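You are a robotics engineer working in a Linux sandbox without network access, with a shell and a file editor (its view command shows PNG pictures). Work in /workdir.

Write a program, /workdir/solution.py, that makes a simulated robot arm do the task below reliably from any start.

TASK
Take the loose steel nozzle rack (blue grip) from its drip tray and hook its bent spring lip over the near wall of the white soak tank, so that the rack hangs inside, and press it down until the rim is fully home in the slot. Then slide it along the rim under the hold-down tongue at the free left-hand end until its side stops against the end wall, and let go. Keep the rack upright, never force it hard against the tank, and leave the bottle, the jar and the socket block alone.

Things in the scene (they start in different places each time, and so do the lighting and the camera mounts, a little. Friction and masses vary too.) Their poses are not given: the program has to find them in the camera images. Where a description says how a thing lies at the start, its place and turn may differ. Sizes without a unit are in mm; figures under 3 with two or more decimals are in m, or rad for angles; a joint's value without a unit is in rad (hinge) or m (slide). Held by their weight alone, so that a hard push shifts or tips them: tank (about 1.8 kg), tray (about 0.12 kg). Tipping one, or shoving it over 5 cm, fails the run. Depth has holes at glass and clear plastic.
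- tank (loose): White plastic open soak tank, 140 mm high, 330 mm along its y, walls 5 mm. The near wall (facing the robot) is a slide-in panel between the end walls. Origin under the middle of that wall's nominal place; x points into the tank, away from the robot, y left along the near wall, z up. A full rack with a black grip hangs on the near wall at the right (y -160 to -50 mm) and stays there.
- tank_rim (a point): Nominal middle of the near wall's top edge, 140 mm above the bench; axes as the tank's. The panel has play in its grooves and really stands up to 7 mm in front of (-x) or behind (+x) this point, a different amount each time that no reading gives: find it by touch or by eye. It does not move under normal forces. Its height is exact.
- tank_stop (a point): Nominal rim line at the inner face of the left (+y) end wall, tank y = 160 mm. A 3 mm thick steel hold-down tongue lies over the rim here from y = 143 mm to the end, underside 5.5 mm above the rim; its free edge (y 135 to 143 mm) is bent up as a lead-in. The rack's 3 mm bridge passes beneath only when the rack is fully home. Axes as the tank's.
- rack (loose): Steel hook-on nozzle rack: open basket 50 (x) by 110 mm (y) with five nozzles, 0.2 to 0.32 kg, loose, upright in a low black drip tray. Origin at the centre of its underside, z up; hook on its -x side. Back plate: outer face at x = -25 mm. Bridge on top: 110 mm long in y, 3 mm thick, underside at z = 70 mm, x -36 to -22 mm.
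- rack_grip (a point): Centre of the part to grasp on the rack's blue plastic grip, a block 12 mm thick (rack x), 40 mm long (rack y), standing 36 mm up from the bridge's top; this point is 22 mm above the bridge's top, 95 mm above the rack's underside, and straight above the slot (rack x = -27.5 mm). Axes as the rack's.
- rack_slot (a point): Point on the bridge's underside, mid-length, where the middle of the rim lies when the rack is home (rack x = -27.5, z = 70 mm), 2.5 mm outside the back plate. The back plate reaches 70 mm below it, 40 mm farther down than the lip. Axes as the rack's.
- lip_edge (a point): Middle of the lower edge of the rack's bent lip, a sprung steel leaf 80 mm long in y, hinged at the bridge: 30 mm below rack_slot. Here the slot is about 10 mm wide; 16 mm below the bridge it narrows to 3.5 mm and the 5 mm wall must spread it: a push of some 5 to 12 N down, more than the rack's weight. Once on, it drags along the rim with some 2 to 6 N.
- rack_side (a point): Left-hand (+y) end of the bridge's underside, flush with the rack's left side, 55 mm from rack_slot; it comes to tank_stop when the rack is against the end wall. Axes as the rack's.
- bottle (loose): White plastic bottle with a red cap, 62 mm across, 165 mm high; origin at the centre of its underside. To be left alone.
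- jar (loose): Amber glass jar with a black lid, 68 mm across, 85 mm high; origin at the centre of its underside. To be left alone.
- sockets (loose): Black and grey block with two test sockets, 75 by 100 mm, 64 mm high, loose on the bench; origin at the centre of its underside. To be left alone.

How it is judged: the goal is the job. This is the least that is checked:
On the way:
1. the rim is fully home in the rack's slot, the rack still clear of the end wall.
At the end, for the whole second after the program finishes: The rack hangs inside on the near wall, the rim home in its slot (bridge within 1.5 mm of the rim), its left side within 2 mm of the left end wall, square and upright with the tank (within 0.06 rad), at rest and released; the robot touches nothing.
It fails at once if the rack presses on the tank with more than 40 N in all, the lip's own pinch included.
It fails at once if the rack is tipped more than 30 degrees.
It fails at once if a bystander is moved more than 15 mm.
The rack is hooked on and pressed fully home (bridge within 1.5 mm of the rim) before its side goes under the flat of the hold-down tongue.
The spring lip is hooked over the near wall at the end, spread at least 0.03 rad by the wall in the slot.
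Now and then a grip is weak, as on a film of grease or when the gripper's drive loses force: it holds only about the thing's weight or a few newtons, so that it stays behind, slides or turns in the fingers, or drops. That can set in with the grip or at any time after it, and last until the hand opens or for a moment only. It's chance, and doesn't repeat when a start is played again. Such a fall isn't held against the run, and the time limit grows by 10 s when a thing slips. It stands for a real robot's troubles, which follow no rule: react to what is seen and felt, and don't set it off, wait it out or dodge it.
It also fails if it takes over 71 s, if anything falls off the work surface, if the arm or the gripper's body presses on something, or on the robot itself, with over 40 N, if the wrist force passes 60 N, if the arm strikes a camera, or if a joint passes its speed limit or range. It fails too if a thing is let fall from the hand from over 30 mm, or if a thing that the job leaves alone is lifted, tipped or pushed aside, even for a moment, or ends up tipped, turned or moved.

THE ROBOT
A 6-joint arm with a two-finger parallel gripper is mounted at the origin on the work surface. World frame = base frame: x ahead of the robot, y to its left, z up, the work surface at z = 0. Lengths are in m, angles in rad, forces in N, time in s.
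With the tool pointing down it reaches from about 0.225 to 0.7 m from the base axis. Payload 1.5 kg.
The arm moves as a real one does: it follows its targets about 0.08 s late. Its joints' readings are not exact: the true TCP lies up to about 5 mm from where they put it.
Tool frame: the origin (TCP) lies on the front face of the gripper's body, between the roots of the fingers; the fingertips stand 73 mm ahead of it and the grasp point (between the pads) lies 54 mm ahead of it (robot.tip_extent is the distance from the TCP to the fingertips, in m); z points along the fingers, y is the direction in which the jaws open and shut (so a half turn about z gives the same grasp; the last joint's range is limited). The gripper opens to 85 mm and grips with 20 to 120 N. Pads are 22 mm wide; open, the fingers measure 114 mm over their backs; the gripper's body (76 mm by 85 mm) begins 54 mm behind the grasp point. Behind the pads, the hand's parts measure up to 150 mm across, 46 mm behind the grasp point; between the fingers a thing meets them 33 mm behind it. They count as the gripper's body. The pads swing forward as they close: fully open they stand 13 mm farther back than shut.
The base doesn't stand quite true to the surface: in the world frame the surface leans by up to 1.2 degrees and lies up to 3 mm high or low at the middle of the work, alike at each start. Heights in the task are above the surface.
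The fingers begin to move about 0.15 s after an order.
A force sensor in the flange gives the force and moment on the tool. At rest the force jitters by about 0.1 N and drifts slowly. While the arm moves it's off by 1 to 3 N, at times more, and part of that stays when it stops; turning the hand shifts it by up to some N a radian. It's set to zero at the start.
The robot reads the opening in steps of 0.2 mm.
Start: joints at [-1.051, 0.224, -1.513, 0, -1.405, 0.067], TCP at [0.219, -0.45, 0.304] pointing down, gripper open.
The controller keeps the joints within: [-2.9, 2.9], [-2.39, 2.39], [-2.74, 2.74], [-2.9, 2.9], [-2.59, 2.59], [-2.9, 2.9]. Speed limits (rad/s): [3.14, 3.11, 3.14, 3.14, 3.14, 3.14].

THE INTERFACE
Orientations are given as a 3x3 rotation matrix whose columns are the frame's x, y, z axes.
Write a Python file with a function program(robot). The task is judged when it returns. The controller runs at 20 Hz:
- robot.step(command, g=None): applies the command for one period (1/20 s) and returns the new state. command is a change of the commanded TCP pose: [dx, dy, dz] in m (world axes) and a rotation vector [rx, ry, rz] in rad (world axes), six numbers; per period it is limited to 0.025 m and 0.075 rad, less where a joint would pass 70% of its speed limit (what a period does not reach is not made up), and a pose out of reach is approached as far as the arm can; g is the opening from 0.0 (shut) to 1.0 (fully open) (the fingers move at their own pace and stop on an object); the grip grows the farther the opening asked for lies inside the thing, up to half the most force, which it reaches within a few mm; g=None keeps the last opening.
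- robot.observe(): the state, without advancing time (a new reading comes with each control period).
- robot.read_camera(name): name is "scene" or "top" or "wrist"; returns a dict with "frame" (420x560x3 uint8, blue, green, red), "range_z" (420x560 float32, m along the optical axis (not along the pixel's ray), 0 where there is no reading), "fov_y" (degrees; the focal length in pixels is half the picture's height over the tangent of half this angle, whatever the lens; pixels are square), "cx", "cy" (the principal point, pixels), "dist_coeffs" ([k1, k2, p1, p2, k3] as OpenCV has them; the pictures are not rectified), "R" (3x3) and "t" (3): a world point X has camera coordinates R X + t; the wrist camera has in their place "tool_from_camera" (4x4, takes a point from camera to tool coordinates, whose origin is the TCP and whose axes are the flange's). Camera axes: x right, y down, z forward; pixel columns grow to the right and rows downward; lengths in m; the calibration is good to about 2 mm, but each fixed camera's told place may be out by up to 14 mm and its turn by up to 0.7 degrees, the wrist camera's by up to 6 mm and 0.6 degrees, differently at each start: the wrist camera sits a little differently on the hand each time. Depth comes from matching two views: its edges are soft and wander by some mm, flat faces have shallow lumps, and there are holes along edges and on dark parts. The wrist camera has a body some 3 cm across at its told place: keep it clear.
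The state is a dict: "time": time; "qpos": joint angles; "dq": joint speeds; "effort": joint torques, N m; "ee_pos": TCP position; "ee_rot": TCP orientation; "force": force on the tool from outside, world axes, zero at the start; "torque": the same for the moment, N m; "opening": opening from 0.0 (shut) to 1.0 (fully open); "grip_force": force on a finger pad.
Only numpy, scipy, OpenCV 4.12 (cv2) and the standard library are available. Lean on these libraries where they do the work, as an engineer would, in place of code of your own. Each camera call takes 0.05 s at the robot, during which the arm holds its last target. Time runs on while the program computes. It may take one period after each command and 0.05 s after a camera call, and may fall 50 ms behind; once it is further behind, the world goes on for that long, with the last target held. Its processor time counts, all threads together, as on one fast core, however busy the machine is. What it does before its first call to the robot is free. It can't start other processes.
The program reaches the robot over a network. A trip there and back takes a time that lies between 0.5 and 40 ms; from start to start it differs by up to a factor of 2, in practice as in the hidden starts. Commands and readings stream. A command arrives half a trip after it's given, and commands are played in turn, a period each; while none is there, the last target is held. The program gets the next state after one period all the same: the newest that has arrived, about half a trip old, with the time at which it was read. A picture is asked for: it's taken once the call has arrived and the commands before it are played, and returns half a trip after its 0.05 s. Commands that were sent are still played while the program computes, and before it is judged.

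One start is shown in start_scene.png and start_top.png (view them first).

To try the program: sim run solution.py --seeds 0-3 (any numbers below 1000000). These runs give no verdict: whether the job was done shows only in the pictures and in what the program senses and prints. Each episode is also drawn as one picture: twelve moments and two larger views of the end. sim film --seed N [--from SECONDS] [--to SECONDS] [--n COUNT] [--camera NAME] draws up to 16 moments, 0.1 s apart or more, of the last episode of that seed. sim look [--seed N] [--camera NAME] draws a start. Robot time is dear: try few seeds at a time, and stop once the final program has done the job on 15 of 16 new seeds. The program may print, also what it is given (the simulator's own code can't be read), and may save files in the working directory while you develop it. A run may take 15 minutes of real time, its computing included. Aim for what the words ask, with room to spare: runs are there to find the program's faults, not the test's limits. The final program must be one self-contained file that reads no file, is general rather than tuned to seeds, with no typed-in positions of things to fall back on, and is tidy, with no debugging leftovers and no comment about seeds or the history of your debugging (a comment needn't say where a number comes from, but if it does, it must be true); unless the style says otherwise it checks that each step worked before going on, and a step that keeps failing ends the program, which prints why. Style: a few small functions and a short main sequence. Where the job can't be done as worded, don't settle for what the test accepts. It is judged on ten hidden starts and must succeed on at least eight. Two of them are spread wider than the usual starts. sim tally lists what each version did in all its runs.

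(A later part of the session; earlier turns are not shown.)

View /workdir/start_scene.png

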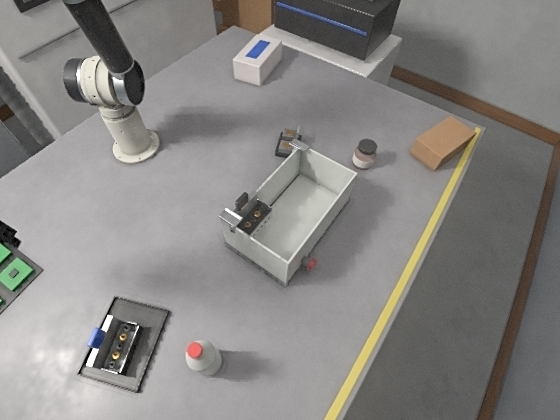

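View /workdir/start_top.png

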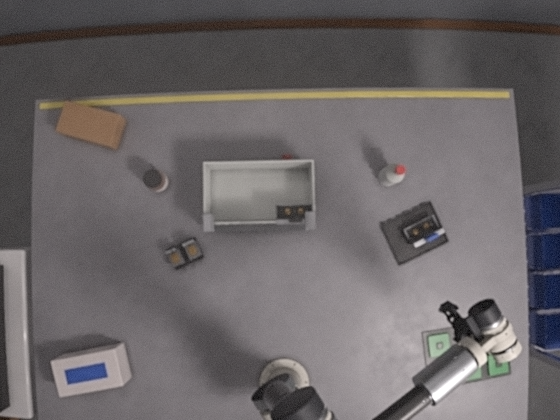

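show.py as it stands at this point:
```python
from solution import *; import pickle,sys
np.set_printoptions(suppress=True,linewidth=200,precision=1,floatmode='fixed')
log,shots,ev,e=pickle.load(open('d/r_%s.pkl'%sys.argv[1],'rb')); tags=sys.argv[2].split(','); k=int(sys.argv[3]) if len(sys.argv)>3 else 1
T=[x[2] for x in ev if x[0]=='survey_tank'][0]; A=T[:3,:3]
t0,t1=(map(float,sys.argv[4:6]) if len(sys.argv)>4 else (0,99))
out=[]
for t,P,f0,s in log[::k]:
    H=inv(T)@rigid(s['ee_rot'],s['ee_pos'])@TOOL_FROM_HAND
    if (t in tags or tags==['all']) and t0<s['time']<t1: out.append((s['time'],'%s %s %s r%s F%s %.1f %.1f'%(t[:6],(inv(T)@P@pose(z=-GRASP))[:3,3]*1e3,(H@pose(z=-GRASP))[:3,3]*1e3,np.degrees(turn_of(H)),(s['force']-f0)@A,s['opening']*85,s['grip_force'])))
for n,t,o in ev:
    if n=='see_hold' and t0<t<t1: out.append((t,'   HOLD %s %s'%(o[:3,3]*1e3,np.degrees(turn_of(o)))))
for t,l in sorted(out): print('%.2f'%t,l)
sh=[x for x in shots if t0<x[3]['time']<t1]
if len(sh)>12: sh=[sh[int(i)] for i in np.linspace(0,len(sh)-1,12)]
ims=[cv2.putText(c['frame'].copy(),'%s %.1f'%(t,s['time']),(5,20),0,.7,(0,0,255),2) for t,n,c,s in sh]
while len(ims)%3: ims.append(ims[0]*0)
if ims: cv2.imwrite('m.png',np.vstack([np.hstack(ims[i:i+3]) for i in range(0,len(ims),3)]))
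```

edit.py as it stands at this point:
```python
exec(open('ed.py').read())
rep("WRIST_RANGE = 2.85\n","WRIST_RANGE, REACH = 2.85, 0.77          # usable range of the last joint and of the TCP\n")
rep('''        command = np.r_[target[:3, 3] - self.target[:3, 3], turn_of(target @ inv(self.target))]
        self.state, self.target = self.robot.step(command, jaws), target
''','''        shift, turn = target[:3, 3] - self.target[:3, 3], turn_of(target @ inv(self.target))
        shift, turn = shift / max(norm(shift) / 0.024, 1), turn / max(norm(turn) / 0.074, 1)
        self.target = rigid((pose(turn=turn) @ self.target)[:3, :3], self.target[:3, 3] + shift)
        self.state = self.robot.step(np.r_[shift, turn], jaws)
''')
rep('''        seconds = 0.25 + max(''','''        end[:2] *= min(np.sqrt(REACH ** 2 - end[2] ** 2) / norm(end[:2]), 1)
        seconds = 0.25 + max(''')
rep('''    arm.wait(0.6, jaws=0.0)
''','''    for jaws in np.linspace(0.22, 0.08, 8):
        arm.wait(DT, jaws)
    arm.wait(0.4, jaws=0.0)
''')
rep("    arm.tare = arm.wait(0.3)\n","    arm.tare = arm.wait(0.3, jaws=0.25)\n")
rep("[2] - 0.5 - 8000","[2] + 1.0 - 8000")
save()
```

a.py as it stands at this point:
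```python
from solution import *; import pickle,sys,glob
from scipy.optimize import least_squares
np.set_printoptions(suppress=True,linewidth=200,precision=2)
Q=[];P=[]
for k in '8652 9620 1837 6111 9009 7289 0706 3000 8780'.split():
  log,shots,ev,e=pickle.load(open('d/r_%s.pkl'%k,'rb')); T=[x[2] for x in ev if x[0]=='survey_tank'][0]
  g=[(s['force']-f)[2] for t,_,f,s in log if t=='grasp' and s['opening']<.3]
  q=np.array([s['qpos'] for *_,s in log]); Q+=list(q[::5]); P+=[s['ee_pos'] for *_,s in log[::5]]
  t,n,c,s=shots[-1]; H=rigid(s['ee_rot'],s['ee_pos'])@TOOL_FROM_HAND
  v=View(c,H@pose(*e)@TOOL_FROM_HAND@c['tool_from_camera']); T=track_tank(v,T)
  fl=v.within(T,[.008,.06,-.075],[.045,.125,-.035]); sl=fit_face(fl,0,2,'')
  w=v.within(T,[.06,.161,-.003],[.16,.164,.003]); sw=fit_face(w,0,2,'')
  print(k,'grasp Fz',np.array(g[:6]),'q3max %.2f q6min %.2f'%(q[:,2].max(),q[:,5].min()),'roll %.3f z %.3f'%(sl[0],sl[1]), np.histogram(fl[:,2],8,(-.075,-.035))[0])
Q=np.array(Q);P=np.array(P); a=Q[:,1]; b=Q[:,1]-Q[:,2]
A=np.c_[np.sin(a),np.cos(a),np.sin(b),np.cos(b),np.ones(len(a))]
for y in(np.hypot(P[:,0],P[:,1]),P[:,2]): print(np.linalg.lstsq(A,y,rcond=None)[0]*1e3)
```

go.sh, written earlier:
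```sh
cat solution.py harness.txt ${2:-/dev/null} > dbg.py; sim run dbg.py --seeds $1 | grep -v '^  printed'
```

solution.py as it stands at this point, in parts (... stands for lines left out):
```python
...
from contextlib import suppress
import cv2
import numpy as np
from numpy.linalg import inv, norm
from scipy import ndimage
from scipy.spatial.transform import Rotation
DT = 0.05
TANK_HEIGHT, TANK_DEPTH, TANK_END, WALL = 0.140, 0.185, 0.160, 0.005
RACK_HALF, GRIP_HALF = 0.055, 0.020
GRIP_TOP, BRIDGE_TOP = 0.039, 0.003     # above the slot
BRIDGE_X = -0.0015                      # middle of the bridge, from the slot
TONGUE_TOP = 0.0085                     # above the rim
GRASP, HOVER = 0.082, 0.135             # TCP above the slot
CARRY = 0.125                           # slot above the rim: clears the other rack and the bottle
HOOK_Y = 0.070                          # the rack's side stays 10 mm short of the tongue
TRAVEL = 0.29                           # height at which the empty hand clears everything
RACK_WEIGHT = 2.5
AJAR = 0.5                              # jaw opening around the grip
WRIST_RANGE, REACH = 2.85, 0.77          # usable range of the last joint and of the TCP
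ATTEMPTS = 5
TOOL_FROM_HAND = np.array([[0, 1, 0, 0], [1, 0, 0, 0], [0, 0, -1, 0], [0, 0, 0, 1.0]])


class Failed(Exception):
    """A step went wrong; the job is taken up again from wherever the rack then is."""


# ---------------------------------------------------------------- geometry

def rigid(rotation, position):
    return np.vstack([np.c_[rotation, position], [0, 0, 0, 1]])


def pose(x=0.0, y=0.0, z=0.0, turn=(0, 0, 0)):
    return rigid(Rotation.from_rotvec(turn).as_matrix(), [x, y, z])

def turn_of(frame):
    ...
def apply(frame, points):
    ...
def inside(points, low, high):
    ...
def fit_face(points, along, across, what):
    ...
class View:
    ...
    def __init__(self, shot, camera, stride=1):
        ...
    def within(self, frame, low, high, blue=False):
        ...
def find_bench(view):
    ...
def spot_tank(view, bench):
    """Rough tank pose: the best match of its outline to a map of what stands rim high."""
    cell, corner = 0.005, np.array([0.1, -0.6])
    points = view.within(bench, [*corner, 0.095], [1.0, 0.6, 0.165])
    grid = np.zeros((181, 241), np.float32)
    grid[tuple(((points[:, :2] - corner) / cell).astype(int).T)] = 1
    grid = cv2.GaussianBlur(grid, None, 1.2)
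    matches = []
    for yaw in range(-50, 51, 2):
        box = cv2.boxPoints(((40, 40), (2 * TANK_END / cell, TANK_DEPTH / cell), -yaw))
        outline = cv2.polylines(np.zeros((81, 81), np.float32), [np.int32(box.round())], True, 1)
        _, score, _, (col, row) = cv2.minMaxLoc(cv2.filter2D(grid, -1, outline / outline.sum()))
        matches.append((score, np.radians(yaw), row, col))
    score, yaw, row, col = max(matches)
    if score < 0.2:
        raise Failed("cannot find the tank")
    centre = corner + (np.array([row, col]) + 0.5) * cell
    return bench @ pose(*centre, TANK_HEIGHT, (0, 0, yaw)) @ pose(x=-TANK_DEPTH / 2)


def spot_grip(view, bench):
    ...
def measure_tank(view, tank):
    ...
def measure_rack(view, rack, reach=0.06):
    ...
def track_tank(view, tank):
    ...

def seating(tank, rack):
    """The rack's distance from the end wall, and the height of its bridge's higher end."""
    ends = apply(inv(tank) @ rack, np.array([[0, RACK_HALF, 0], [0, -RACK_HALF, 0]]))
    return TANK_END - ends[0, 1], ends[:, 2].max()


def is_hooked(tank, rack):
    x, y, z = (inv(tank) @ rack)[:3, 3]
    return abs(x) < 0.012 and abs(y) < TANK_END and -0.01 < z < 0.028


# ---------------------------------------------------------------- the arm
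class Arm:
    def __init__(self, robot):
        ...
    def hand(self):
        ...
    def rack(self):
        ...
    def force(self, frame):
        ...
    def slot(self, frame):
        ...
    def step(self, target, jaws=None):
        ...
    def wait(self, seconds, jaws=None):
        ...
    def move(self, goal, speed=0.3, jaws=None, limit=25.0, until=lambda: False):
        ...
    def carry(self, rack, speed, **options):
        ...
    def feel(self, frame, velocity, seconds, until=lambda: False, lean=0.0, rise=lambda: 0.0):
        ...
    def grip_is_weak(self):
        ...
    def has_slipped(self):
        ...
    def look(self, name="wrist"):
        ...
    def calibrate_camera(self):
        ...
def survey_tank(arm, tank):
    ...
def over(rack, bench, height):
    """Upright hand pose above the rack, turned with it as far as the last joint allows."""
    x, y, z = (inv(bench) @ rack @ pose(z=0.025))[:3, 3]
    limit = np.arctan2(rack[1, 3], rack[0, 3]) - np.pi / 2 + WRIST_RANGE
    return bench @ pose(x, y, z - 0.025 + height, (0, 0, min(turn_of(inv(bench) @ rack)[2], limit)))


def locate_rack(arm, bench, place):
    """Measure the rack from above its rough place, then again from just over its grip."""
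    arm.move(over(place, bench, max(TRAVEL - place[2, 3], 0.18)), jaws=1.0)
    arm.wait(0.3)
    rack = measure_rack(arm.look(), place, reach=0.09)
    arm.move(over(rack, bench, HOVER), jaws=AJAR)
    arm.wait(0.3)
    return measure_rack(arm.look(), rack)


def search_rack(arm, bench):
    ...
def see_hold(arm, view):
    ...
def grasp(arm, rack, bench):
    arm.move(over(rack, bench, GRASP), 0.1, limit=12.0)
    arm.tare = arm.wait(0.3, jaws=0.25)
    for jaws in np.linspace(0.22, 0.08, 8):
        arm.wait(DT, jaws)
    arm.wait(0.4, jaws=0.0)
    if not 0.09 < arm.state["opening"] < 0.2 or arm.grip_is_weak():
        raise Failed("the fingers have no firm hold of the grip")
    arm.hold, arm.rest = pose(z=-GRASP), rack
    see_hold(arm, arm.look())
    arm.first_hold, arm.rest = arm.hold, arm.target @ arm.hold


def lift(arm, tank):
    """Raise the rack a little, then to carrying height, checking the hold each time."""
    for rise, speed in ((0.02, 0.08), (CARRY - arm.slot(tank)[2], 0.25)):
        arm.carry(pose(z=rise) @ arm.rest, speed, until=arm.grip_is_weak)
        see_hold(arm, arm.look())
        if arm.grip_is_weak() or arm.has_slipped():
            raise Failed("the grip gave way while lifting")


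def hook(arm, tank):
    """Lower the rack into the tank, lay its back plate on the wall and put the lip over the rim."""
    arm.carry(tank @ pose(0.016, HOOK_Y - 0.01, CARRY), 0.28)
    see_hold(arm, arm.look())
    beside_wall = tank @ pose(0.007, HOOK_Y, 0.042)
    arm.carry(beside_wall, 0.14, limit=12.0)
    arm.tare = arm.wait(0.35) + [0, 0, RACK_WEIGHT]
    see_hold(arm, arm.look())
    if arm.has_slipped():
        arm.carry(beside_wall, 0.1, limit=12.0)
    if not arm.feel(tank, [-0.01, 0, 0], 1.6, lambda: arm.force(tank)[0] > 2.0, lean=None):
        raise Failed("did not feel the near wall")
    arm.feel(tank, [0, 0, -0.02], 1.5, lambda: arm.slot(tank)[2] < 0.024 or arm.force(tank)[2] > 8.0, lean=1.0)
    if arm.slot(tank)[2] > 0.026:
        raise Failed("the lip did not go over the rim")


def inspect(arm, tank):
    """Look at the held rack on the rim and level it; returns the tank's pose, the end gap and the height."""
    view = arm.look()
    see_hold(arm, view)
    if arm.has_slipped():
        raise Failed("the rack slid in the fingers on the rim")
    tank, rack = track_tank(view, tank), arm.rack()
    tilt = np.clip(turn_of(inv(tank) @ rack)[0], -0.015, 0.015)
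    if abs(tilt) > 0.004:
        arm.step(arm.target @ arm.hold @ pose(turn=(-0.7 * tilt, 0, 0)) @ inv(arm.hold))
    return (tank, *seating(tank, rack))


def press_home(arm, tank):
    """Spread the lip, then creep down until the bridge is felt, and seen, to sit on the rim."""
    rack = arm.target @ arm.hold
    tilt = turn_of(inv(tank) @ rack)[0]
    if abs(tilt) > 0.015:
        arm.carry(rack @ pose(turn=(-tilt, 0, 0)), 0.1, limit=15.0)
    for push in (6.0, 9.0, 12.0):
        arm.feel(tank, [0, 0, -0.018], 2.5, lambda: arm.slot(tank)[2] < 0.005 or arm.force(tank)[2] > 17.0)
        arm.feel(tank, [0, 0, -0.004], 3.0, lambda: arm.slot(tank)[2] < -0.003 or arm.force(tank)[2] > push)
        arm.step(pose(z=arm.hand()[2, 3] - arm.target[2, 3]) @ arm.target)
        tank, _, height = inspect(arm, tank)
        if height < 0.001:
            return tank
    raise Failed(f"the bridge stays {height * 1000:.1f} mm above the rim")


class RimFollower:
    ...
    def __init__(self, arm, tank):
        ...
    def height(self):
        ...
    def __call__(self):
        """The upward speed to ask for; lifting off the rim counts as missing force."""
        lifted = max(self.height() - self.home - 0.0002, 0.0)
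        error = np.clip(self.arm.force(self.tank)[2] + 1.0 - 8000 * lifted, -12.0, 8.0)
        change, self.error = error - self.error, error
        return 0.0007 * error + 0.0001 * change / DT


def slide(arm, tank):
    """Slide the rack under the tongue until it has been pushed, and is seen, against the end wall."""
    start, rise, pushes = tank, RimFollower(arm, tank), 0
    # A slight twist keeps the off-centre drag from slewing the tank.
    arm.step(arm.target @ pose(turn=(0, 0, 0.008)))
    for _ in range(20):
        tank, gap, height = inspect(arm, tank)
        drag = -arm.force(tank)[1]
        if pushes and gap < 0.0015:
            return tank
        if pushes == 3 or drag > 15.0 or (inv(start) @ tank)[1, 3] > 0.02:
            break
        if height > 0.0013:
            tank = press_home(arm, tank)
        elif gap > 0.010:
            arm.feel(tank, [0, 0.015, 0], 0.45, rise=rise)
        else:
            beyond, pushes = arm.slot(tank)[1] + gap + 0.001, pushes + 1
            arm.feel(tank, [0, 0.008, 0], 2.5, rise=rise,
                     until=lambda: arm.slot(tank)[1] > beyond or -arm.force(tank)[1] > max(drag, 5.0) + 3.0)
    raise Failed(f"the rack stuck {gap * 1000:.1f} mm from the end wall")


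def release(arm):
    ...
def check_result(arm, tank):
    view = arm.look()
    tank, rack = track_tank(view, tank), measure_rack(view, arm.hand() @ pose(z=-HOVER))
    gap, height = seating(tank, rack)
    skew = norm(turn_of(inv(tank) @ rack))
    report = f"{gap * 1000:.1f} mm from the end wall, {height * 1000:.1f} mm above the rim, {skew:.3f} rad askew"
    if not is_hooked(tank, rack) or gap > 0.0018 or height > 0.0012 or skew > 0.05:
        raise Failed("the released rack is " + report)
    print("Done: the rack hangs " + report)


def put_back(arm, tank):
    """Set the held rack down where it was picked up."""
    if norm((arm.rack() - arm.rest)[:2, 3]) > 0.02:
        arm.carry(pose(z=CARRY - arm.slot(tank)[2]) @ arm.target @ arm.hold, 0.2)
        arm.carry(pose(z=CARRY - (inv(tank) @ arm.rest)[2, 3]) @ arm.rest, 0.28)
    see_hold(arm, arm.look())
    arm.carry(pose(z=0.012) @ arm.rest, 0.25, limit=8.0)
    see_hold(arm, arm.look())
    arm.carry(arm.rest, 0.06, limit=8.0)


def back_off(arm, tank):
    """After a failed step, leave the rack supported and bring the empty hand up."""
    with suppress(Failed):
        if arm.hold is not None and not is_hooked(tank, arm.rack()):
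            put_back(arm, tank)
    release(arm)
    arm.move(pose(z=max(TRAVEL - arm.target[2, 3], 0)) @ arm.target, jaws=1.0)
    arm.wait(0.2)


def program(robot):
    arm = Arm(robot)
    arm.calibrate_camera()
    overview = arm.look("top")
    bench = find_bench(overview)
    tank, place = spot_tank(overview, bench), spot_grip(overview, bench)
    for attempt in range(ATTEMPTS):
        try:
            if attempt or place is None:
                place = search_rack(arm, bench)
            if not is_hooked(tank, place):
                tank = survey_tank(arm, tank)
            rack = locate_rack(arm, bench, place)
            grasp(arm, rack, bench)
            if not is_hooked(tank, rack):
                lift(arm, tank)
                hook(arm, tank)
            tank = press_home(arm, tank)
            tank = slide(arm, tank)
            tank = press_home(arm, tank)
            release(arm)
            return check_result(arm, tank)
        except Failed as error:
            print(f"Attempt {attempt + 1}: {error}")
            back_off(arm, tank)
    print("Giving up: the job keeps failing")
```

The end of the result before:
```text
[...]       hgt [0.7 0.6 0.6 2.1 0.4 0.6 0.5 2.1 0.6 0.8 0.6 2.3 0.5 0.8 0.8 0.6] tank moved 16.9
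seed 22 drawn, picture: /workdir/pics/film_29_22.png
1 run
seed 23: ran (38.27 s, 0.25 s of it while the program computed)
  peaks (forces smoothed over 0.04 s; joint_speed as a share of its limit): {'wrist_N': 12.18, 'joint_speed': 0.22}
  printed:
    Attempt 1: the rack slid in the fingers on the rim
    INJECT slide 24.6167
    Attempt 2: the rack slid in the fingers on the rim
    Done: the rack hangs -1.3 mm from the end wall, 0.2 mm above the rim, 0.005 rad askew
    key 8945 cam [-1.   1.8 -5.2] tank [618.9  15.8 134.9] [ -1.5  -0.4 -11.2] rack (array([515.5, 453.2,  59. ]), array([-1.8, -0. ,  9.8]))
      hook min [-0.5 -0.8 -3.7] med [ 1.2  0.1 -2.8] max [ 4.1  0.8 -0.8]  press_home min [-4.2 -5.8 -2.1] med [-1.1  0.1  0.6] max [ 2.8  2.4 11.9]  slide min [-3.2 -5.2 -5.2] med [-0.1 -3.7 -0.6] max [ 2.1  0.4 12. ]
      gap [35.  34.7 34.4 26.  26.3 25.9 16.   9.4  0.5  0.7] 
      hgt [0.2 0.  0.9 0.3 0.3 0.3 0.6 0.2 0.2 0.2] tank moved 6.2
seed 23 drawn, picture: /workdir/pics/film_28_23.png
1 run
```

```bash
cd /workdir; python3 show.py 6597 all 3 13 34 | grep -v locate | cut -c1-140; cp m.png m2.png;echo; python3 show.py 8945 slide 2 15 20;  python3 show.py 0252 none 2 11 25
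```

View /workdir/pics/film_27_21.png

View /workdir/m.png

```text
13.10 hook [ 2.5 69.8 41.9] [ 3.1 69.9 39.8] r[ 0.4  0.3 -0.0] F[ 0.1  0.4 -3.3] 11.2 58.4
13.25 hook [ 1.0 69.8 41.9] [ 1.9 69.9 41.7] r[ 0.4  0.1 -0.0] F[ 0.3  0.5 -3.0] 11.2 58.4
13.40 hook [-0.5 69.8 41.9] [ 0.6 69.9 42.2] r[ 0.4  0.0 -0.0] F[ 1.5  0.8 -3.5] 11.2 58.3
13.55 hook [-1.4 69.8 40.9] [-0.1 69.9 42.5] r[ 0.4 -0.1 -0.0] F[ 3.6  0.2 -3.7] 11.2 58.3
13.70 hook [-1.4 69.8 37.9] [-1.3 69.9 41.6] r[ 0.4 -0.1 -0.0] F[0.3 0.7 0.5] 14.3 0.1
13.85 hook [-1.4 69.8 34.9] [-1.2 70.0 39.5] r[ 0.4 -0.2 -0.0] F[ 0.2  1.3 -0.1] 14.6 0.0
14.00 hook [-1.5 69.8 31.9] [-0.9 70.0 37.4] r[ 0.4 -0.3 -0.0] F[1.6 0.3 0.9] 12.1 0.4
14.15 hook [-1.5 69.8 28.9] [-0.8 70.0 33.6] r[ 0.4 -0.2 -0.0] F[1.4 0.9 1.7] 10.0 62.6
14.30 hook [-1.5 69.8 25.9] [-0.8 69.9 29.4] r[ 0.4 -0.2  0.0] F[2.8 0.3 1.6] 10.0 62.6
14.45 hook [-1.3 69.8 22.9] [-0.8 69.9 26.0] r[ 0.4 -0.1  0.0] F[3.6 0.2 2.3] 10.0 62.7
14.60 hook [-1.0 69.8 19.9] [-0.7 70.0 22.8] r[ 0.4 -0.1  0.0] F[4.2 0.4 2.5] 10.0 62.7
14.75 press_ [-0.6 69.8 17.2] [-0.5 70.0 20.9] r[ 0.3 -0.1  0.0] F[ 0.2  1.5 17.3] 10.0 64.6
14.88    HOLD [   0.0   -0.3 -102.8] [-0.7  0.0  0.0]
14.97 releas [-0.5 69.8 20.9] [-0.4 70.0 20.9] r[ 0.3 -0.1  0.0] F[-1.4  0.5 17.9] 10.0 64.6
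15.12 releas [-0.4 69.9 20.9] [-0.4 70.0 20.9] r[ 0.3 -0.1  0.0] F[-0.9  0.6 17.9] 10.0 64.6
15.28 releas [-0.4 70.0 20.9] [-0.4 70.0 20.9] r[ 0.3 -0.1  0.0] F[-1.2  1.1 18.0] 10.0 64.6
15.43 releas [-0.4 70.0 20.9] [-0.6 69.9 20.4] r[ 0.3 -0.1  0.0] F[ 0.5 -0.4  1.1] 19.4 0.0
15.57 releas [-0.4 70.0 20.9] [-0.6 69.9 20.4] r[ 0.3 -0.1  0.0] F[-0.1 -0.3  0.4] 41.3 0.0
15.72 releas [-0.3 69.9 23.5] [-0.6 69.9 20.4] r[ 0.3 -0.1  0.1] F[-0.3  0.1  0.1] 42.5 0.0
15.88 releas [-0.2 69.8 35.9] [-3.0 69.5 21.6] r[0.3 0.4 0.1] F[-0.5  0.8 -0.2] 42.5 0.0
16.02 releas [-0.1 69.6 53.3] [-1.6 69.5 37.6] r[0.3 0.3 0.1] F[ 1.0  1.5 -0.5] 42.5 0.0
16.18 releas [ 0.0 69.4 68.1] [-0.0 69.5 58.6] r[ 0.3 -0.1  0.1] F[-0.5 -0.0  0.0] 42.5 0.0
16.32 releas [ 0.1 69.3 73.9] [ 0.4 69.3 71.9] r[ 0.3 -0.2  0.1] F[ 0.5 -0.4  0.5] 42.5 0.0
16.48 releas [ 0.1 69.3 73.9] [ 0.3 69.3 74.7] r[ 0.3 -0.2  0.1] F[ 0.0  0.6 -0.3] 42.5 0.0
16.62  [ 0.1 69.3 73.9] [ 0.2 69.6 74.7] r[ 0.4 -0.1  0.1] F[0.2 0.7 0.3] 42.5 0.0
16.77  [ 0.1 69.3 74.5] [ 0.2 69.6 74.7] r[ 0.4 -0.1  0.1] F[ 0.1  0.6 -0.1] 44.9 0.0
16.93  [ 0.1 69.3 74.7] [-0.4 69.5 74.7] r[ 0.4 -0.0  0.1] F[ 0.5  0.8 -0.1] 66.3 0.0
17.07  [ 0.1 69.3 74.7] [-0.1 69.6 75.0] r[ 0.4 -0.1  0.1] F[ 0.3  0.7 -0.3] 84.8 0.0
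18.80 grasp [-0.0 70.6 48.6] [ 0.5 70.9 54.0] r[-0.2 -0.1  0.5] F[0.4 0.5 0.6] 42.5 0.0
18.95 grasp [ 0.0 70.5 36.7] [ 0.6 71.0 46.7] r[-0.2 -0.1  0.5] F[-0.3  0.6  0.5] 42.5 0.0
19.10 grasp [ 0.2 70.4 21.3] [ 0.1 71.2 32.3] r[-0.2 -0.0  0.6] F[ 0.7 -0.9  0.2] 42.5 0.0
19.25 grasp [ 0.3 70.3  7.7] [-0.1 71.4 16.5] r[-0.2  0.0  0.5] F[-0.4 -0.2 -0.4] 42.5 0.0
19.40 grasp [ 0.3 70.3  0.4] [-0.1 71.6  4.5] r[-0.2  0.1  0.4] F[-0.1  0.6 -0.7] 42.5 0.0
19.55 grasp [ 0.3 70.3 -0.1] [ 0.0 70.9  0.0] r[-0.2  0.1  0.3] F[ 0.5  0.6 -0.3] 42.5 0.0
19.70 grasp [ 0.3 70.3 -0.1] [ 0.2 70.4  0.0] r[-0.2  0.0  0.2] F[0.4 0.5 0.3] 33.0 0.0
19.85 grasp [ 0.3 70.3 -0.1] [ 0.2 70.2  0.0] r[-0.2  0.0  0.2] F[-0.1 -0.1 -0.2] 21.4 0.0
20.00 grasp [ 0.3 70.3 -0.1] [ 0.2 70.2  0.0] r[-0.2  0.0  0.2] F[-0.2 -0.3 -0.2] 17.5 0.0
20.15 grasp [ 0.3 70.3 -0.1] [ 0.1 70.2 -0.0] r[-0.2  0.1  0.2] F[-5.6 -0.5  1.7] 12.4 2.2
20.30 grasp [ 0.3 70.3 -0.1] [ 0.2 70.2  0.1] r[-0.2  0.0  0.2] F[-4.5  0.7  7.5] 11.2 59.9
20.45 grasp [ 0.3 70.3 -0.1] [ 0.1 70.2  0.0] r[-0.2  0.1  0.2] F[-4.6  0.1  2.1] 11.4 44.1
20.60 releas [ 0.3 70.3 -0.1] [ 0.1 70.2 -0.1] r[-0.2  0.1  0.2] F[-4.1 -0.3 -0.9] 11.9 11.9
20.75 releas [ 0.1 70.2 -0.1] [ 0.1 70.2 -0.1] r[-0.2  0.1  0.2] F[-4.0  0.1 -0.5] 11.9 11.8
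20.90 releas [ 0.1 70.2 -0.1] [ 0.1 70.0 -0.1] r[-0.2  0.1  0.2] F[-4.7  0.9 -0.1] 11.9 11.8
21.05 releas [ 0.1 70.2 -0.1] [ 0.3 69.7  0.0] r[-0.2  0.0  0.1] F[ 0.9 -0.3  0.1] 14.3 0.0
21.20 releas [ 0.1 70.2 -0.1] [ 0.3 69.5 -0.0] r[-0.2  0.0  0.1] F[ 0.4 -0.1  0.2] 36.2 0.0
21.35 releas [ 0.1 70.2  0.6] [ 0.3 69.5  0.0] r[-0.2  0.0  0.1] F[ 0.0 -0.3 -0.1] 42.5 0.0
21.50 releas [ 0.1 70.0  9.9] [-0.5 69.3  0.1] r[-0.2  0.2  0.2] F[ 0.4 -0.8 -0.5] 42.5 0.0
21.65 releas [ 0.3 69.8 26.4] [-1.0 69.0 12.0] r[-0.2  0.4  0.2] F[-0.3 -1.1 -0.8] 42.5 0.0
21.80 releas [ 0.4 69.6 43.0] [ 0.6 69.1 32.4] r[-0.2  0.1  0.2] F[ 0.9 -1.7  0.3] 42.5 0.0
21.95 releas [ 0.5 69.5 52.3] [ 0.9 69.2 48.1] r[-0.1 -0.0  0.1] F[ 0.5 -0.0 -0.0] 42.5 0.0
22.10 releas [ 0.5 69.5 52.9] [ 1.0 69.2 53.9] r[-0.1 -0.0  0.1] F[ 0.1 -0.2  0.1] 42.5 0.0
22.25 releas [ 0.5 69.5 52.9] [ 0.8 69.2 53.9] r[-0.1  0.0  0.1] F[-0.1 -0.2 -0.3] 42.5 0.0
22.40  [ 0.6 69.4 61.4] [ 0.0 69.1 54.3] r[-0.1  0.2  0.1] F[ 0.5 -0.0 -0.7] 42.5 0.0
22.55  [ 0.7 69.3 73.7] [ 0.2 68.9 65.7] r[-0.1  0.2  0.1] F[-0.1 -0.5  0.3] 59.3 0.0
22.70  [ 0.7 69.2 74.7] [ 1.6 69.0 76.5] r[-0.1 -0.1  0.1] F[ 0.3 -0.0 -0.0] 79.9 0.0
24.43 grasp [ 0.2 71.6 52.5] [ 0.5 71.9 54.7] r[-0.1 -0.1  0.1] F[-0.0 -0.1  0.2] 42.5 0.0
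24.57 grasp [ 0.2 71.4 45.2] [ 0.8 72.0 52.4] r[-0.1 -0.1  0.1] F[-0.4  0.3  0.5] 42.5 0.0
24.73 grasp [ 0.1 71.0 31.6] [ 0.3 72.1 42.0] r[-0.1 -0.0  0.2] F[-0.2  0.6  1.3] 42.5 0.0
24.88 grasp [ 0.0 70.6 16.2] [-0.1 71.9 26.7] r[-0.1  0.0  0.3] F[0.1 0.0 1.3] 42.5 0.0
25.02 grasp [-0.0 70.3  4.3] [-0.4 72.1 11.7] r[-0.2  0.1  0.3] F[-0.2 -0.8  0.7] 42.5 0.0
25.18 grasp [-0.1 70.2 -0.2] [-0.5 72.2  1.9] r[-0.2  0.1  0.4] F[ 0.2 -0.2  0.1] 42.5 0.0
25.32 grasp [-0.1 70.2 -0.2] [-0.3 71.3 -0.1] r[-0.2  0.0  0.3] F[-0.1 -0.6  0.2] 42.5 0.0
25.48 grasp [-0.1 70.2 -0.2] [-0.2 70.6 -0.1] r[-0.2  0.0  0.2] F[0.2 0.3 0.4] 25.5 0.0
25.62 grasp [-0.1 70.2 -0.2] [-0.2 70.3 -0.1] r[-0.2  0.0  0.2] F[-0.3 -0.2 -0.4] 21.4 0.0
25.77 grasp [-0.1 70.2 -0.2] [-0.2 70.2 -0.1] r[-0.2  0.0  0.2] F[-0.2 -0.1 -0.3] 15.8 0.0
25.93 grasp [-0.1 70.2 -0.2] [-0.1 70.1 -0.0] r[-0.2  0.0  0.2] F[-2.9  0.2  4.2] 11.2 46.0
26.07 grasp [-0.1 70.2 -0.2] [-0.1 70.1 -0.0] r[-0.2  0.0  0.2] F[-3.6  0.7  7.7] 11.2 59.8
26.23 grasp [-0.1 70.2 -0.2] [-0.1 70.1 -0.0] r[-0.2  0.0  0.2] F[-3.7  1.1  7.8] 11.2 59.8
26.35    HOLD [  0.0  -0.2 -82.0] [-0.1  0.0  0.0]
26.48    HOLD [  0.0  -0.4 -81.9] [-0.1  0.0  0.0]
26.52 press_ [-0.1 70.2 -0.0] [-0.1 70.1 -0.0] r[-0.2  0.0  0.2] F[-3.8  1.0  7.9] 11.2 59.8
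26.65    HOLD [  0.0  -0.2 -81.9] [-0.1  0.0  0.0]
26.75 slide [-0.1 71.0  1.1] [ 0.0 70.0 -0.0] r[-0.1  0.0  0.7] F[-1.0  5.1  7.0] 11.2 60.1
26.90 slide [-0.2 73.2  1.9] [-0.0 70.1 -0.0] r[-0.1  0.0  0.7] F[-0.9  4.3  8.9] 11.2 60.5
27.05 slide [-0.3 75.5  2.7] [-0.0 70.1 -0.0] r[-0.1  0.0  0.6] F[-1.1  3.9  8.7] 11.2 60.3
27.23    HOLD [  0.0  -0.1 -81.9] [-0.1  0.0  0.0]
27.27 slide [-0.4 77.7  3.6] [-0.1 70.2 -0.0] r[-0.1  0.0  0.4] F[ 0.7 -5.3  6.9] 11.2 60.0
27.43 slide [-0.3 80.0  3.8] [-0.2 71.2  0.0] r[-0.1  0.0  0.3] F[ 2.3 -5.7 -1.0] 11.2 58.9
27.57 slide [-0.1 82.2  3.1] [-0.8 74.2  0.3] r[-0.1  0.1  0.3] F[ 1.1 -4.3 -5.1] 11.2 58.4
27.75    HOLD [  0.0  -0.2 -82.0] [-0.1  0.0  0.0]
27.80 press_ [-0.1 83.7  1.7] [-0.7 81.5  2.2] r[0.0 0.1 0.6] F[-1.3 -3.3 -4.1] 11.2 58.6
27.95 press_ [-0.3 83.7  1.1] [-0.7 82.8  2.3] r[0.1 0.0 0.6] F[-1.1 -3.8 -3.8] 11.2 58.6
28.10 press_ [-0.5 83.7  0.5] [-0.7 83.1  2.3] r[0.1 0.0 0.6] F[-1.1 -4.1 -2.7] 11.2 58.7
28.25 press_ [-0.5 83.7 -0.1] [-0.8 83.5  1.8] r[0.2 0.1 0.6] F[-0.7 -3.2 -1.2] 11.2 59.0
28.40 press_ [-0.7 83.7 -0.7] [-0.6 84.0  1.2] r[0.2 0.1 0.6] F[-3.4 -2.7 -1.8] 11.2 58.8
28.55 press_ [-1.1 83.7 -1.3] [ 0.0 84.4  1.0] r[ 0.3 -0.0  0.6] F[-4.2 -1.6 -2.3] 11.2 58.7
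28.70 press_ [-1.5 83.7 -1.9] [ 0.3 84.6  0.0] r[ 0.3 -0.2  0.7] F[-3.0  0.3  6.2] 11.2 60.0
28.82    HOLD [  0.0  -0.3 -82.0] [-0.3  0.0  0.0]
28.90    HOLD [  0.0  -0.4 -81.9] [-0.5  0.0  0.0]
29.00 slide [-1.7 85.2  2.3] [ 0.2 84.7 -0.1] r[ 0.3 -0.2  0.7] F[-2.8 -1.9 10.1] 11.2 60.6
29.15 slide [-2.0 87.4  3.2] [ 0.1 85.4 -0.1] r[ 0.3 -0.2  0.6] F[-1.2 -7.3  7.2] 11.2 60.3
29.30 slide [-2.0 89.7  3.8] [-0.1 87.3 -0.1] r[ 0.3 -0.2  0.5] F[ 1.6 -7.9  4.3] 11.2 60.0
29.43    HOLD [  0.0  -0.4 -81.9] [-0.5  0.0  0.0]
29.52 slide [-1.9 91.9  4.1] [-0.8 89.9 -0.1] r[ 0.2 -0.1  0.5] F[ 1.5 -7.2  3.1] 11.2 59.8
29.68 slide [-1.7 94.2  3.9] [-1.3 91.9  0.0] r[ 0.2 -0.0  0.5] F[ 1.4 -5.1 -3.0] 11.2 59.1
29.82 slide [-1.6 96.4  2.8] [-2.2 94.7  0.9] r[0.2 0.1 0.6] F[ 0.3 -3.9 -5.0] 11.2 58.5
29.95    HOLD [  0.0  -0.4 -82.0] [-0.1  0.0  0.0]
30.05 press_ [-1.7 97.2  1.8] [-2.0 97.6  1.9] r[0.2 0.0 0.7] F[-1.6 -3.7 -4.4] 11.2 58.5
30.20 press_ [-1.9 97.2  1.2] [-2.0 97.6  1.9] r[0.2 0.0 0.6] F[-1.5 -3.6 -4.3] 11.2 58.5
30.35 press_ [-2.0 97.2  0.6] [-2.0 97.6  1.9] r[0.2 0.0 0.6] F[-1.4 -3.1 -4.4] 11.2 58.5
30.50 press_ [-2.2 97.2 -0.0] [-2.0 97.6  1.9] r[0.2 0.0 0.6] F[-1.4 -3.3 -4.1] 11.2 58.5
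30.65 press_ [-2.4 97.2 -0.6] [-2.0 97.6  1.9] r[0.2 0.0 0.6] F[-3.0 -3.4 -4.0] 11.2 58.6
30.80 press_ [-2.8 97.2 -1.2] [-1.8 97.8  1.2] r[ 0.3 -0.0  0.6] F[-3.9 -0.8 -1.2] 11.2 58.9
30.95 press_ [-3.1 97.2 -1.8] [-1.9 97.9 -0.0] r[ 0.3 -0.1  0.6] F[-2.9  1.7  6.3] 11.2 60.0
31.07    HOLD [  0.0  -0.3 -81.9] [-0.4  0.0  0.0]
31.15    HOLD [  0.0  -0.4 -81.9] [-0.7  0.0  0.0]
31.25 slide [-3.2 97.9  2.0] [-1.9 97.9 -0.1] r[ 0.3 -0.1  0.6] F[-2.3  0.3  9.3] 11.2 60.5
31.40 slide [ -3.3 100.2   1.5] [-1.9 97.9  0.1] r[ 0.3 -0.1  0.6] F[-1.1 -1.6 -3.7] 11.2 58.9
31.55 slide [ -3.3 102.4   1.2] [-2.1 98.9  0.2] r[ 0.3 -0.1  0.6] F[ 1.5 -4.9 -3.5] 11.2 58.8
31.73    HOLD [  0.0  -0.4 -82.0] [-0.3  0.0  0.0]
31.77 slide [ -3.2 104.7   0.9] [ -3.8 102.8   0.1] r[0.4 0.1 0.6] F[ 1.1 -4.5 -2.6] 11.2 58.9
31.93 slide [ -3.0 106.9   0.7] [ -4.3 104.5   0.3] r[0.4 0.1 0.6] F[ 0.2 -5.1 -5.2] 11.2 58.7
32.08 slide [ -3.1 109.2  -0.9] [ -4.1 107.8   1.3] r[0.5 0.1 0.7] F[-2.7 -3.7 -4.0] 11.2 58.7
32.25    HOLD [  0.0  -0.1 -82.0] [-0.2  0.0  0.0]
32.30 slide [ -3.2 110.7  -1.9] [ -4.2 110.5   1.4] r[0.5 0.0 0.6] F[-0.8 -4.3 -2.2] 11.2 58.9
32.45 press_ [ -3.3 110.7  -2.5] [ -4.2 111.9   0.1] r[0.5 0.1 0.6] F[-2.3 -3.9  4.5] 11.2 59.9
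32.62    HOLD [  0.0  -0.6 -81.9] [-0.5  0.0  0.0]
32.70    HOLD [  0.0  -0.4 -82.0] [-0.4  0.0  0.0]
32.75 slide [ -3.5 111.0   1.0] [ -3.8 112.1   0.2] r[0.5 0.0 0.6] F[-4.7 -3.0 -1.7] 11.2 59.0
32.90 slide [ -4.0 112.2   0.7] [ -3.6 112.2   0.4] r[0.4 0.0 0.6] F[-3.8 -2.7 -4.9] 11.2 58.6
33.05 slide [ -4.3 113.4  -0.1] [ -3.6 112.6   0.5] r[ 0.3 -0.0  0.6] F[-2.7 -4.6 -3.7] 11.2 58.7
33.20 slide [ -4.6 114.6  -0.7] [ -3.7 113.5   0.5] r[ 0.2 -0.0  0.6] F[-1.9 -4.5 -3.4] 11.2 58.8
33.35 slide [ -4.6 115.8  -1.3] [ -3.8 114.5   0.6] r[ 0.2 -0.0  0.6] F[ 0.7 -4.9 -3.9] 11.2 58.8
33.50 slide [ -4.5 117.0  -2.0] [ -3.8 115.8   0.6] r[ 0.2 -0.1  0.6] F[-0.2 -4.6 -3.6] 11.2 58.8
33.65 slide [ -4.6 118.2  -2.6] [ -3.7 117.3   0.6] r[ 0.2 -0.2  0.7] F[-2.2 -4.6 -3.2] 11.2 58.8
33.80 slide [ -4.9 119.4  -2.4] [ -3.7 118.6  -0.1] r[ 0.2 -0.2  0.7] F[-2.6 -4.7  1.1] 11.2 59.4
33.95 slide [ -5.1 120.6  -1.9] [ -3.7 119.2  -0.2] r[ 0.2 -0.2  0.6] F[ 1.0 -5.8  1.0] 11.2 59.4

17.62    HOLD [  0.0   0.5 -86.6] [-1.5  0.0  0.0]
```

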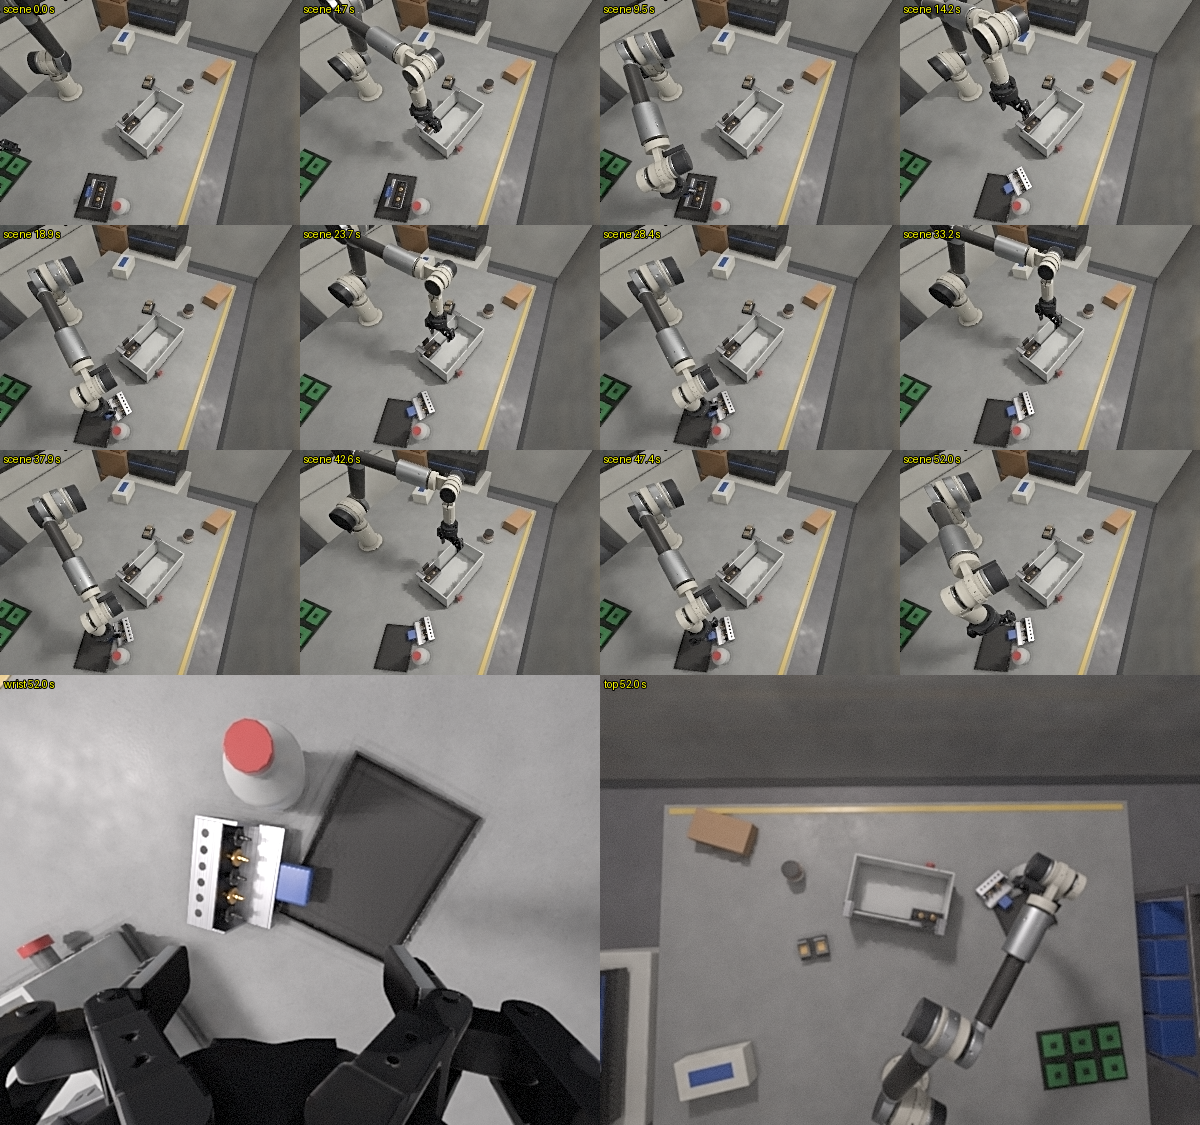

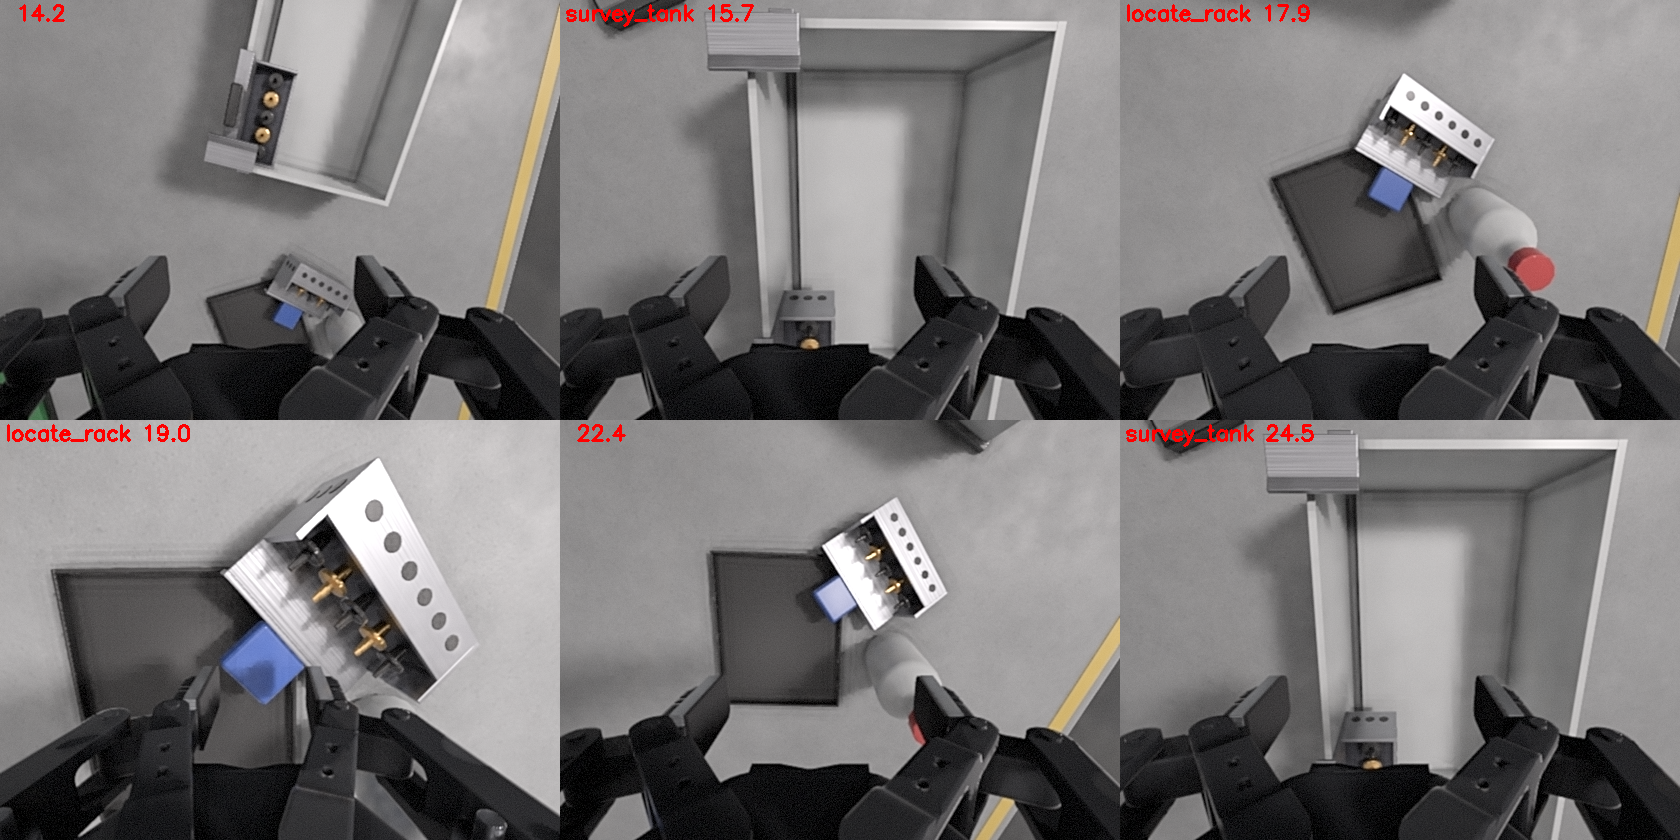

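```bash
cd /workdir; cat > edit.py <<'E'
exec(open('ed.py').read())
rep('''wherever the rack then is."""
''','''wherever the rack then is."""


class Stop(Exception):
    """The job cannot go on."""
''')
rep('raise Failed("cannot find the tank")','raise Stop("cannot find the tank")')
rep('''def is_hooked(''','''def is_upright(view, rack, bench):
    """True if the grip shows its narrow top, roughly level, with the bridge below it."""
    top = view.within(rack, [-0.04, -0.03, GRIP_TOP - 0.004], [0.04, 0.03, GRIP_TOP + 0.01], True)
    bar = view.within(rack, [-0.009, -0.055, BRIDGE_TOP - 0.003], [0.006, 0.055, BRIDGE_TOP + 0.003])
    return len(bar) > 20 and top[:, 0].std() < 0.007 and rack[:3, 2] @ bench[:3, 2] > np.cos(0.45)


def is_hooked(''')
rep('''    rack = measure_rack(arm.look(), place, reach=0.09)
''','''    view = arm.look()
    rack = measure_rack(view, place, reach=0.09)
    if not is_upright(view, rack, bench):
        raise Stop("the rack has fallen over")
''')
rep("GRASP), 0.1, limit=12.0)","GRASP), 0.06, limit=9.0)")
rep("    if arm.has_slipped():\n        raise Failed(\"the rack slid","    if arm.has_slipped() or arm.grip_is_weak():\n        raise Failed(\"the rack slid")
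rep("the rack slid in the fingers on the rim","the grip gave way on the rim")
rep('''    rack = arm.target @ arm.hold
    tilt =''','''    see_hold(arm, arm.look())
    rack = arm.target @ arm.hold
    tilt =''')
rep("[2] > 17.0)","[2] > push + 7.0)")
rep("+ 1.0 - 8000 * lifted, -12.0, 8.0)","+ 0.5 - 11000 * lifted, -18.0, 8.0)")
rep("return 0.0007 * error","return 0.0006 * error")
rep('''            tank = press_home(arm, tank)
        elif gap > 0.010:
            arm.feel(tank, [0, 0.015, 0], 0.45, rise=rise)''','''            tank = press_home(arm, tank)
            rise = RimFollower(arm, tank)
        elif gap > 0.009:
            arm.feel(tank, [0, SLIDE_SPEED, 0], 0.7, rise=rise)''')
rep("[0, 0.008, 0], 2.5","[0, SLIDE_SPEED, 0], 2.5")
rep("RACK_WEIGHT = 2.5","SLIDE_SPEED = 0.008\nRACK_WEIGHT = 2.5")
rep('''    if norm((arm.rack()''','''    if norm((arm.rack()''')
rep('''        if arm.hold is not None and not is_hooked(tank, arm.rack()):
            put_back(arm, tank)
''','''        if arm.hold is not None:
            see_hold(arm, arm.look())
            if not is_hooked(tank, arm.rack()):
                put_back(arm, tank)
''')
rep('''arm.rest, 0.28)
    see_hold(arm, arm.look())
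''','''arm.rest, 0.28)
        see_hold(arm, arm.look())
''')
fn('program','''
def hang_rack(arm):
    arm.calibrate_camera()
    overview = arm.look("top")
    bench = find_bench(overview)
    tank, place = spot_tank(overview, bench), spot_grip(overview, bench)
    for attempt in range(ATTEMPTS):
        try:
            if attempt or place is None:
                place = search_rack(arm, bench)
            if not is_hooked(tank, place):
                tank = survey_tank(arm, tank)
            rack = locate_rack(arm, bench, place)
            grasp(arm, rack, bench)
            if not is_hooked(tank, rack):
                lift(arm, tank)
                hook(arm, tank)
            tank = press_home(arm, tank)
            tank = slide(arm, tank)
            tank = press_home(arm, tank)
            release(arm)
            return check_result(arm, tank)
        except Failed as error:
            print(f"Attempt {attempt + 1}: {error}")
            back_off(arm, tank)
    raise Stop(f"{ATTEMPTS} attempts have failed")


def program(robot):
    try:
        hang_rack(Arm(robot))
    except (Failed, Stop) as error:
        print(f"Giving up: {error}")
''')
save()
E
python3 edit.py
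cat > a.py <<'E'
from solution import *; import pickle,glob
for f in sorted(glob.glob('d/r_*')):
  log,shots,ev,e=pickle.load(open(f,'rb')); out=[]
  for t,n,c,s in [x for x in shots if x[0]=='locate_rack'][::2]:
    H=rigid(s['ee_rot'],s['ee_pos'])@TOOL_FROM_HAND
    v=View(c,H@pose(*e)@TOOL_FROM_HAND@c['tool_from_camera'],2); p=spot_grip(v,pose())
    try:
      r=measure_rack(v,p,.09); out.append((bool(is_upright(v,r,pose())),len(v.within(r,[-.009,-.055,0],[.006,.055,.006]))))
    except Exception as x: out.append(repr(x))
  print(f,out)
E
python3 a.py
cat > inj.sh <<'X'
cat solution.py harness.txt > dbg_$1.py; cat >> dbg_$1.py <<E

def _inject(s, g):
    if s.weak is None and s.tag == '$2' and s.arm.state['time'] - s.t0 > $3: s.weak = s.arm.state['time']; print('INJECT', s.tag, s.weak)
    if s.weak is not None and s.g == 0: return $5 if s.arm.state['time'] - s.weak < $4 else 0.0
    return g
E
sim run dbg_$1.py --seeds $6 > out_$1.txt
X
rm out_*; sh inj.sh a press_home 0.0 1.5 0.16 22 &  sh inj.sh b hook 1.95 0.4 0.17 24 & sh go.sh 6-7; wait; cat out_*
```

```text
d/r_0252.pkl [(True, 197), (False, 12), (True, 155), (True, 42), (False, 81)]
d/r_0706.pkl [(True, 174)]
d/r_1510.pkl [(True, 158), (True, 165)]
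d/r_1837.pkl [(True, 169)]
d/r_2834.pkl [(True, 183), (True, 211), (True, 113)]
d/r_2878.pkl [(True, 164)]
d/r_3000.pkl [(True, 188), (True, 225)]
d/r_3713.pkl [(True, 145)]
d/r_3815.pkl [(True, 143)]
d/r_6111.pkl [(True, 199)]
d/r_6597.pkl [(True, 160), (True, 217), (True, 225)]
d/r_6898.pkl [(True, 132)]
d/r_7012.pkl [(True, 137)]
d/r_7148.pkl [(True, 136)]
d/r_7289.pkl [(True, 183)]
d/r_8394.pkl [(True, 177)]
d/r_8652.pkl [(True, 181)]
d/r_8780.pkl [(True, 178)]
d/r_8945.pkl [(True, 158), (True, 241), (True, 249)]
d/r_9009.pkl [(True, 132)]
d/r_9620.pkl [(True, 148)]
d/r_9678.pkl [(True, 171), (True, 178)]
seed 6: ran (36.52 s, 0.24 s of it while the program computed)
  peaks (forces smoothed over 0.04 s; joint_speed as a share of its limit): {'wrist_N': 11.79, 'joint_speed': 0.28}
    Attempt 1: the fingers have no firm hold of the grip
    Done: the rack hangs -0.0 mm from the end wall, 0.8 mm above the rim, 0.018 rad askew
    key 1664 cam [-2.3  0.3 -5.1] tank [511.7  -0.8 135.8] [-1.6 -0.5 -3.4] rack (array([358.4, 296.5,  62.2]), array([-1.6,  0.4, 25.7]))
      hook min [-1.9 -1.  -3.2] med [ 1.9 -0.3 -1.7] max [ 4.5  1.5 -0.6]  press_home min [-2.  -7.8 -1.3] med [-0.6 -0.4  2.1] max [ 2.8  1.  10.6]  slide min [-3.2 -7.3 -3.6] med [-0.2 -4.9  0.6] max [5.7 1.2 9.2]
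      gap [34.7 35.1 34.5 26.5 20.3 15.3  9.2  4.4  0.9  0.6] 
      hgt [0.1 0.2 0.8 0.  0.3 0.1 0.2 0.4 0.8 0.2] tank moved 5.8
seed 7: ran (29.64 s, 0.23 s of it while the program computed)
  peaks (forces smoothed over 0.04 s; joint_speed as a share of its limit): {'wrist_N': 13.23, 'joint_speed': 0.25}
    Done: the rack hangs 0.3 mm from the end wall, 0.6 mm above the rim, 0.010 rad askew
    key 9598 cam [ 1.3  0.3 -1.5] tank [489.6 -78.9 137.2] [-1.4 -0.9 -7.8] rack (array([436.2, 296. ,  62.7]), array([ -1.5,  -1. , -11.9]))
      hook min [-1.  -0.8 -4.1] med [ 1.8 -0.1 -2.6] max [ 4.   0.6 -1.2]  press_home min [-4.9 -7.  -4.1] med [-1.5 -0.4  1.1] max [ 3.5  1.6 12.9]  slide min [-2.5 -6.9 -4.1] med [ 0.2 -5.2 -0.4] max [3.6 1.9 8.6]
      gap [35.7 35.4 35.3 33.2 28.9 28.8 28.4 26.6 21.3 16.4  9.7  4.2  0.1 -0. ] 
      hgt [0.5 0.3 0.4 1.4 0.3 0.4 0.6 0.4 0.3 0.4 0.3 0.4 0.5 0.3] tank moved 15.8
seed 6 drawn, picture: /workdir/pics/film_33_6.png
seed 7 drawn, picture: /workdir/pics/film_33_7.png
2 run
seed 22: ran (34.85 s, 0.28 s of it while the program computed)
  peaks (forces smoothed over 0.04 s; joint_speed as a share of its limit): {'wrist_N': 12.95, 'joint_speed': 0.29}
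  printed:
    INJECT press_home 15.0083
    Attempt 1: the grip gave way on the rim
    Done: the rack hangs 1.3 mm from the end wall, 0.1 mm above the rim, 0.013 rad askew
    key 6688 cam [-1.1  2.6  1.4] tank [586.7  31.9 134.5] [-1.  -0.5  4.6] rack (array([437.7, 262.5,  62.8]), array([ -1.1,  -0.9, -10.7]))
      hook min [-0.5 -0.7 -3.5] med [ 1.6 -0.  -2.3] max [ 3.8  0.7 -1.3]  press_home min [-8.3 -5.8 -2.2] med [-0.2  0.1  0.8] max [3.  3.4 9.2]  slide min [-4.4 -6.8 -5.5] med [-0.3 -4.5 -0.6] max [ 3.2  5.2 10.2]
      gap [34.1 33.9 32.7 27.5 23.5 20.4 15.   9.7  4.   1.2  0.5] 
      hgt [0.3 0.3 0.9 0.1 0.2 0.6 0.2 0.2 0.1 0.2 0.1] tank moved 11.1
seed 22 drawn, picture: /workdir/pics/film_31_22.png
1 run
seed 24: ran (38.78 s, 0.11 s of it while the program computed)
  peaks (forces smoothed over 0.04 s; joint_speed as a share of its limit): {'wrist_N': 58.44, 'joint_speed': 0.26}
  printed:
    INJECT hook 12.8417
    Attempt 1: the rack slipped out of the fingers
    Attempt 2: bumped into something
    Attempt 3: bumped into something
    Attempt 4: bumped into something
    Attempt 5: bumped into something
    Giving up: 5 attempts have failed
    key 7236 cam [ 3.9 -4.5  1.4] tank [427.2  68.3 134.4] [-0.8 -0.2  0.4] rack (array([ 536.8, -316.9,   74. ]), array([ -0.8,  -0.2, -14.1]))
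      hook min [-1.6 -1.9 -4.7] med [ 0.1 -0.3 -2.8] max [1.6 1.5 1.8]
seed 24 drawn, picture: /workdir/pics/film_30_24.png
1 run
```

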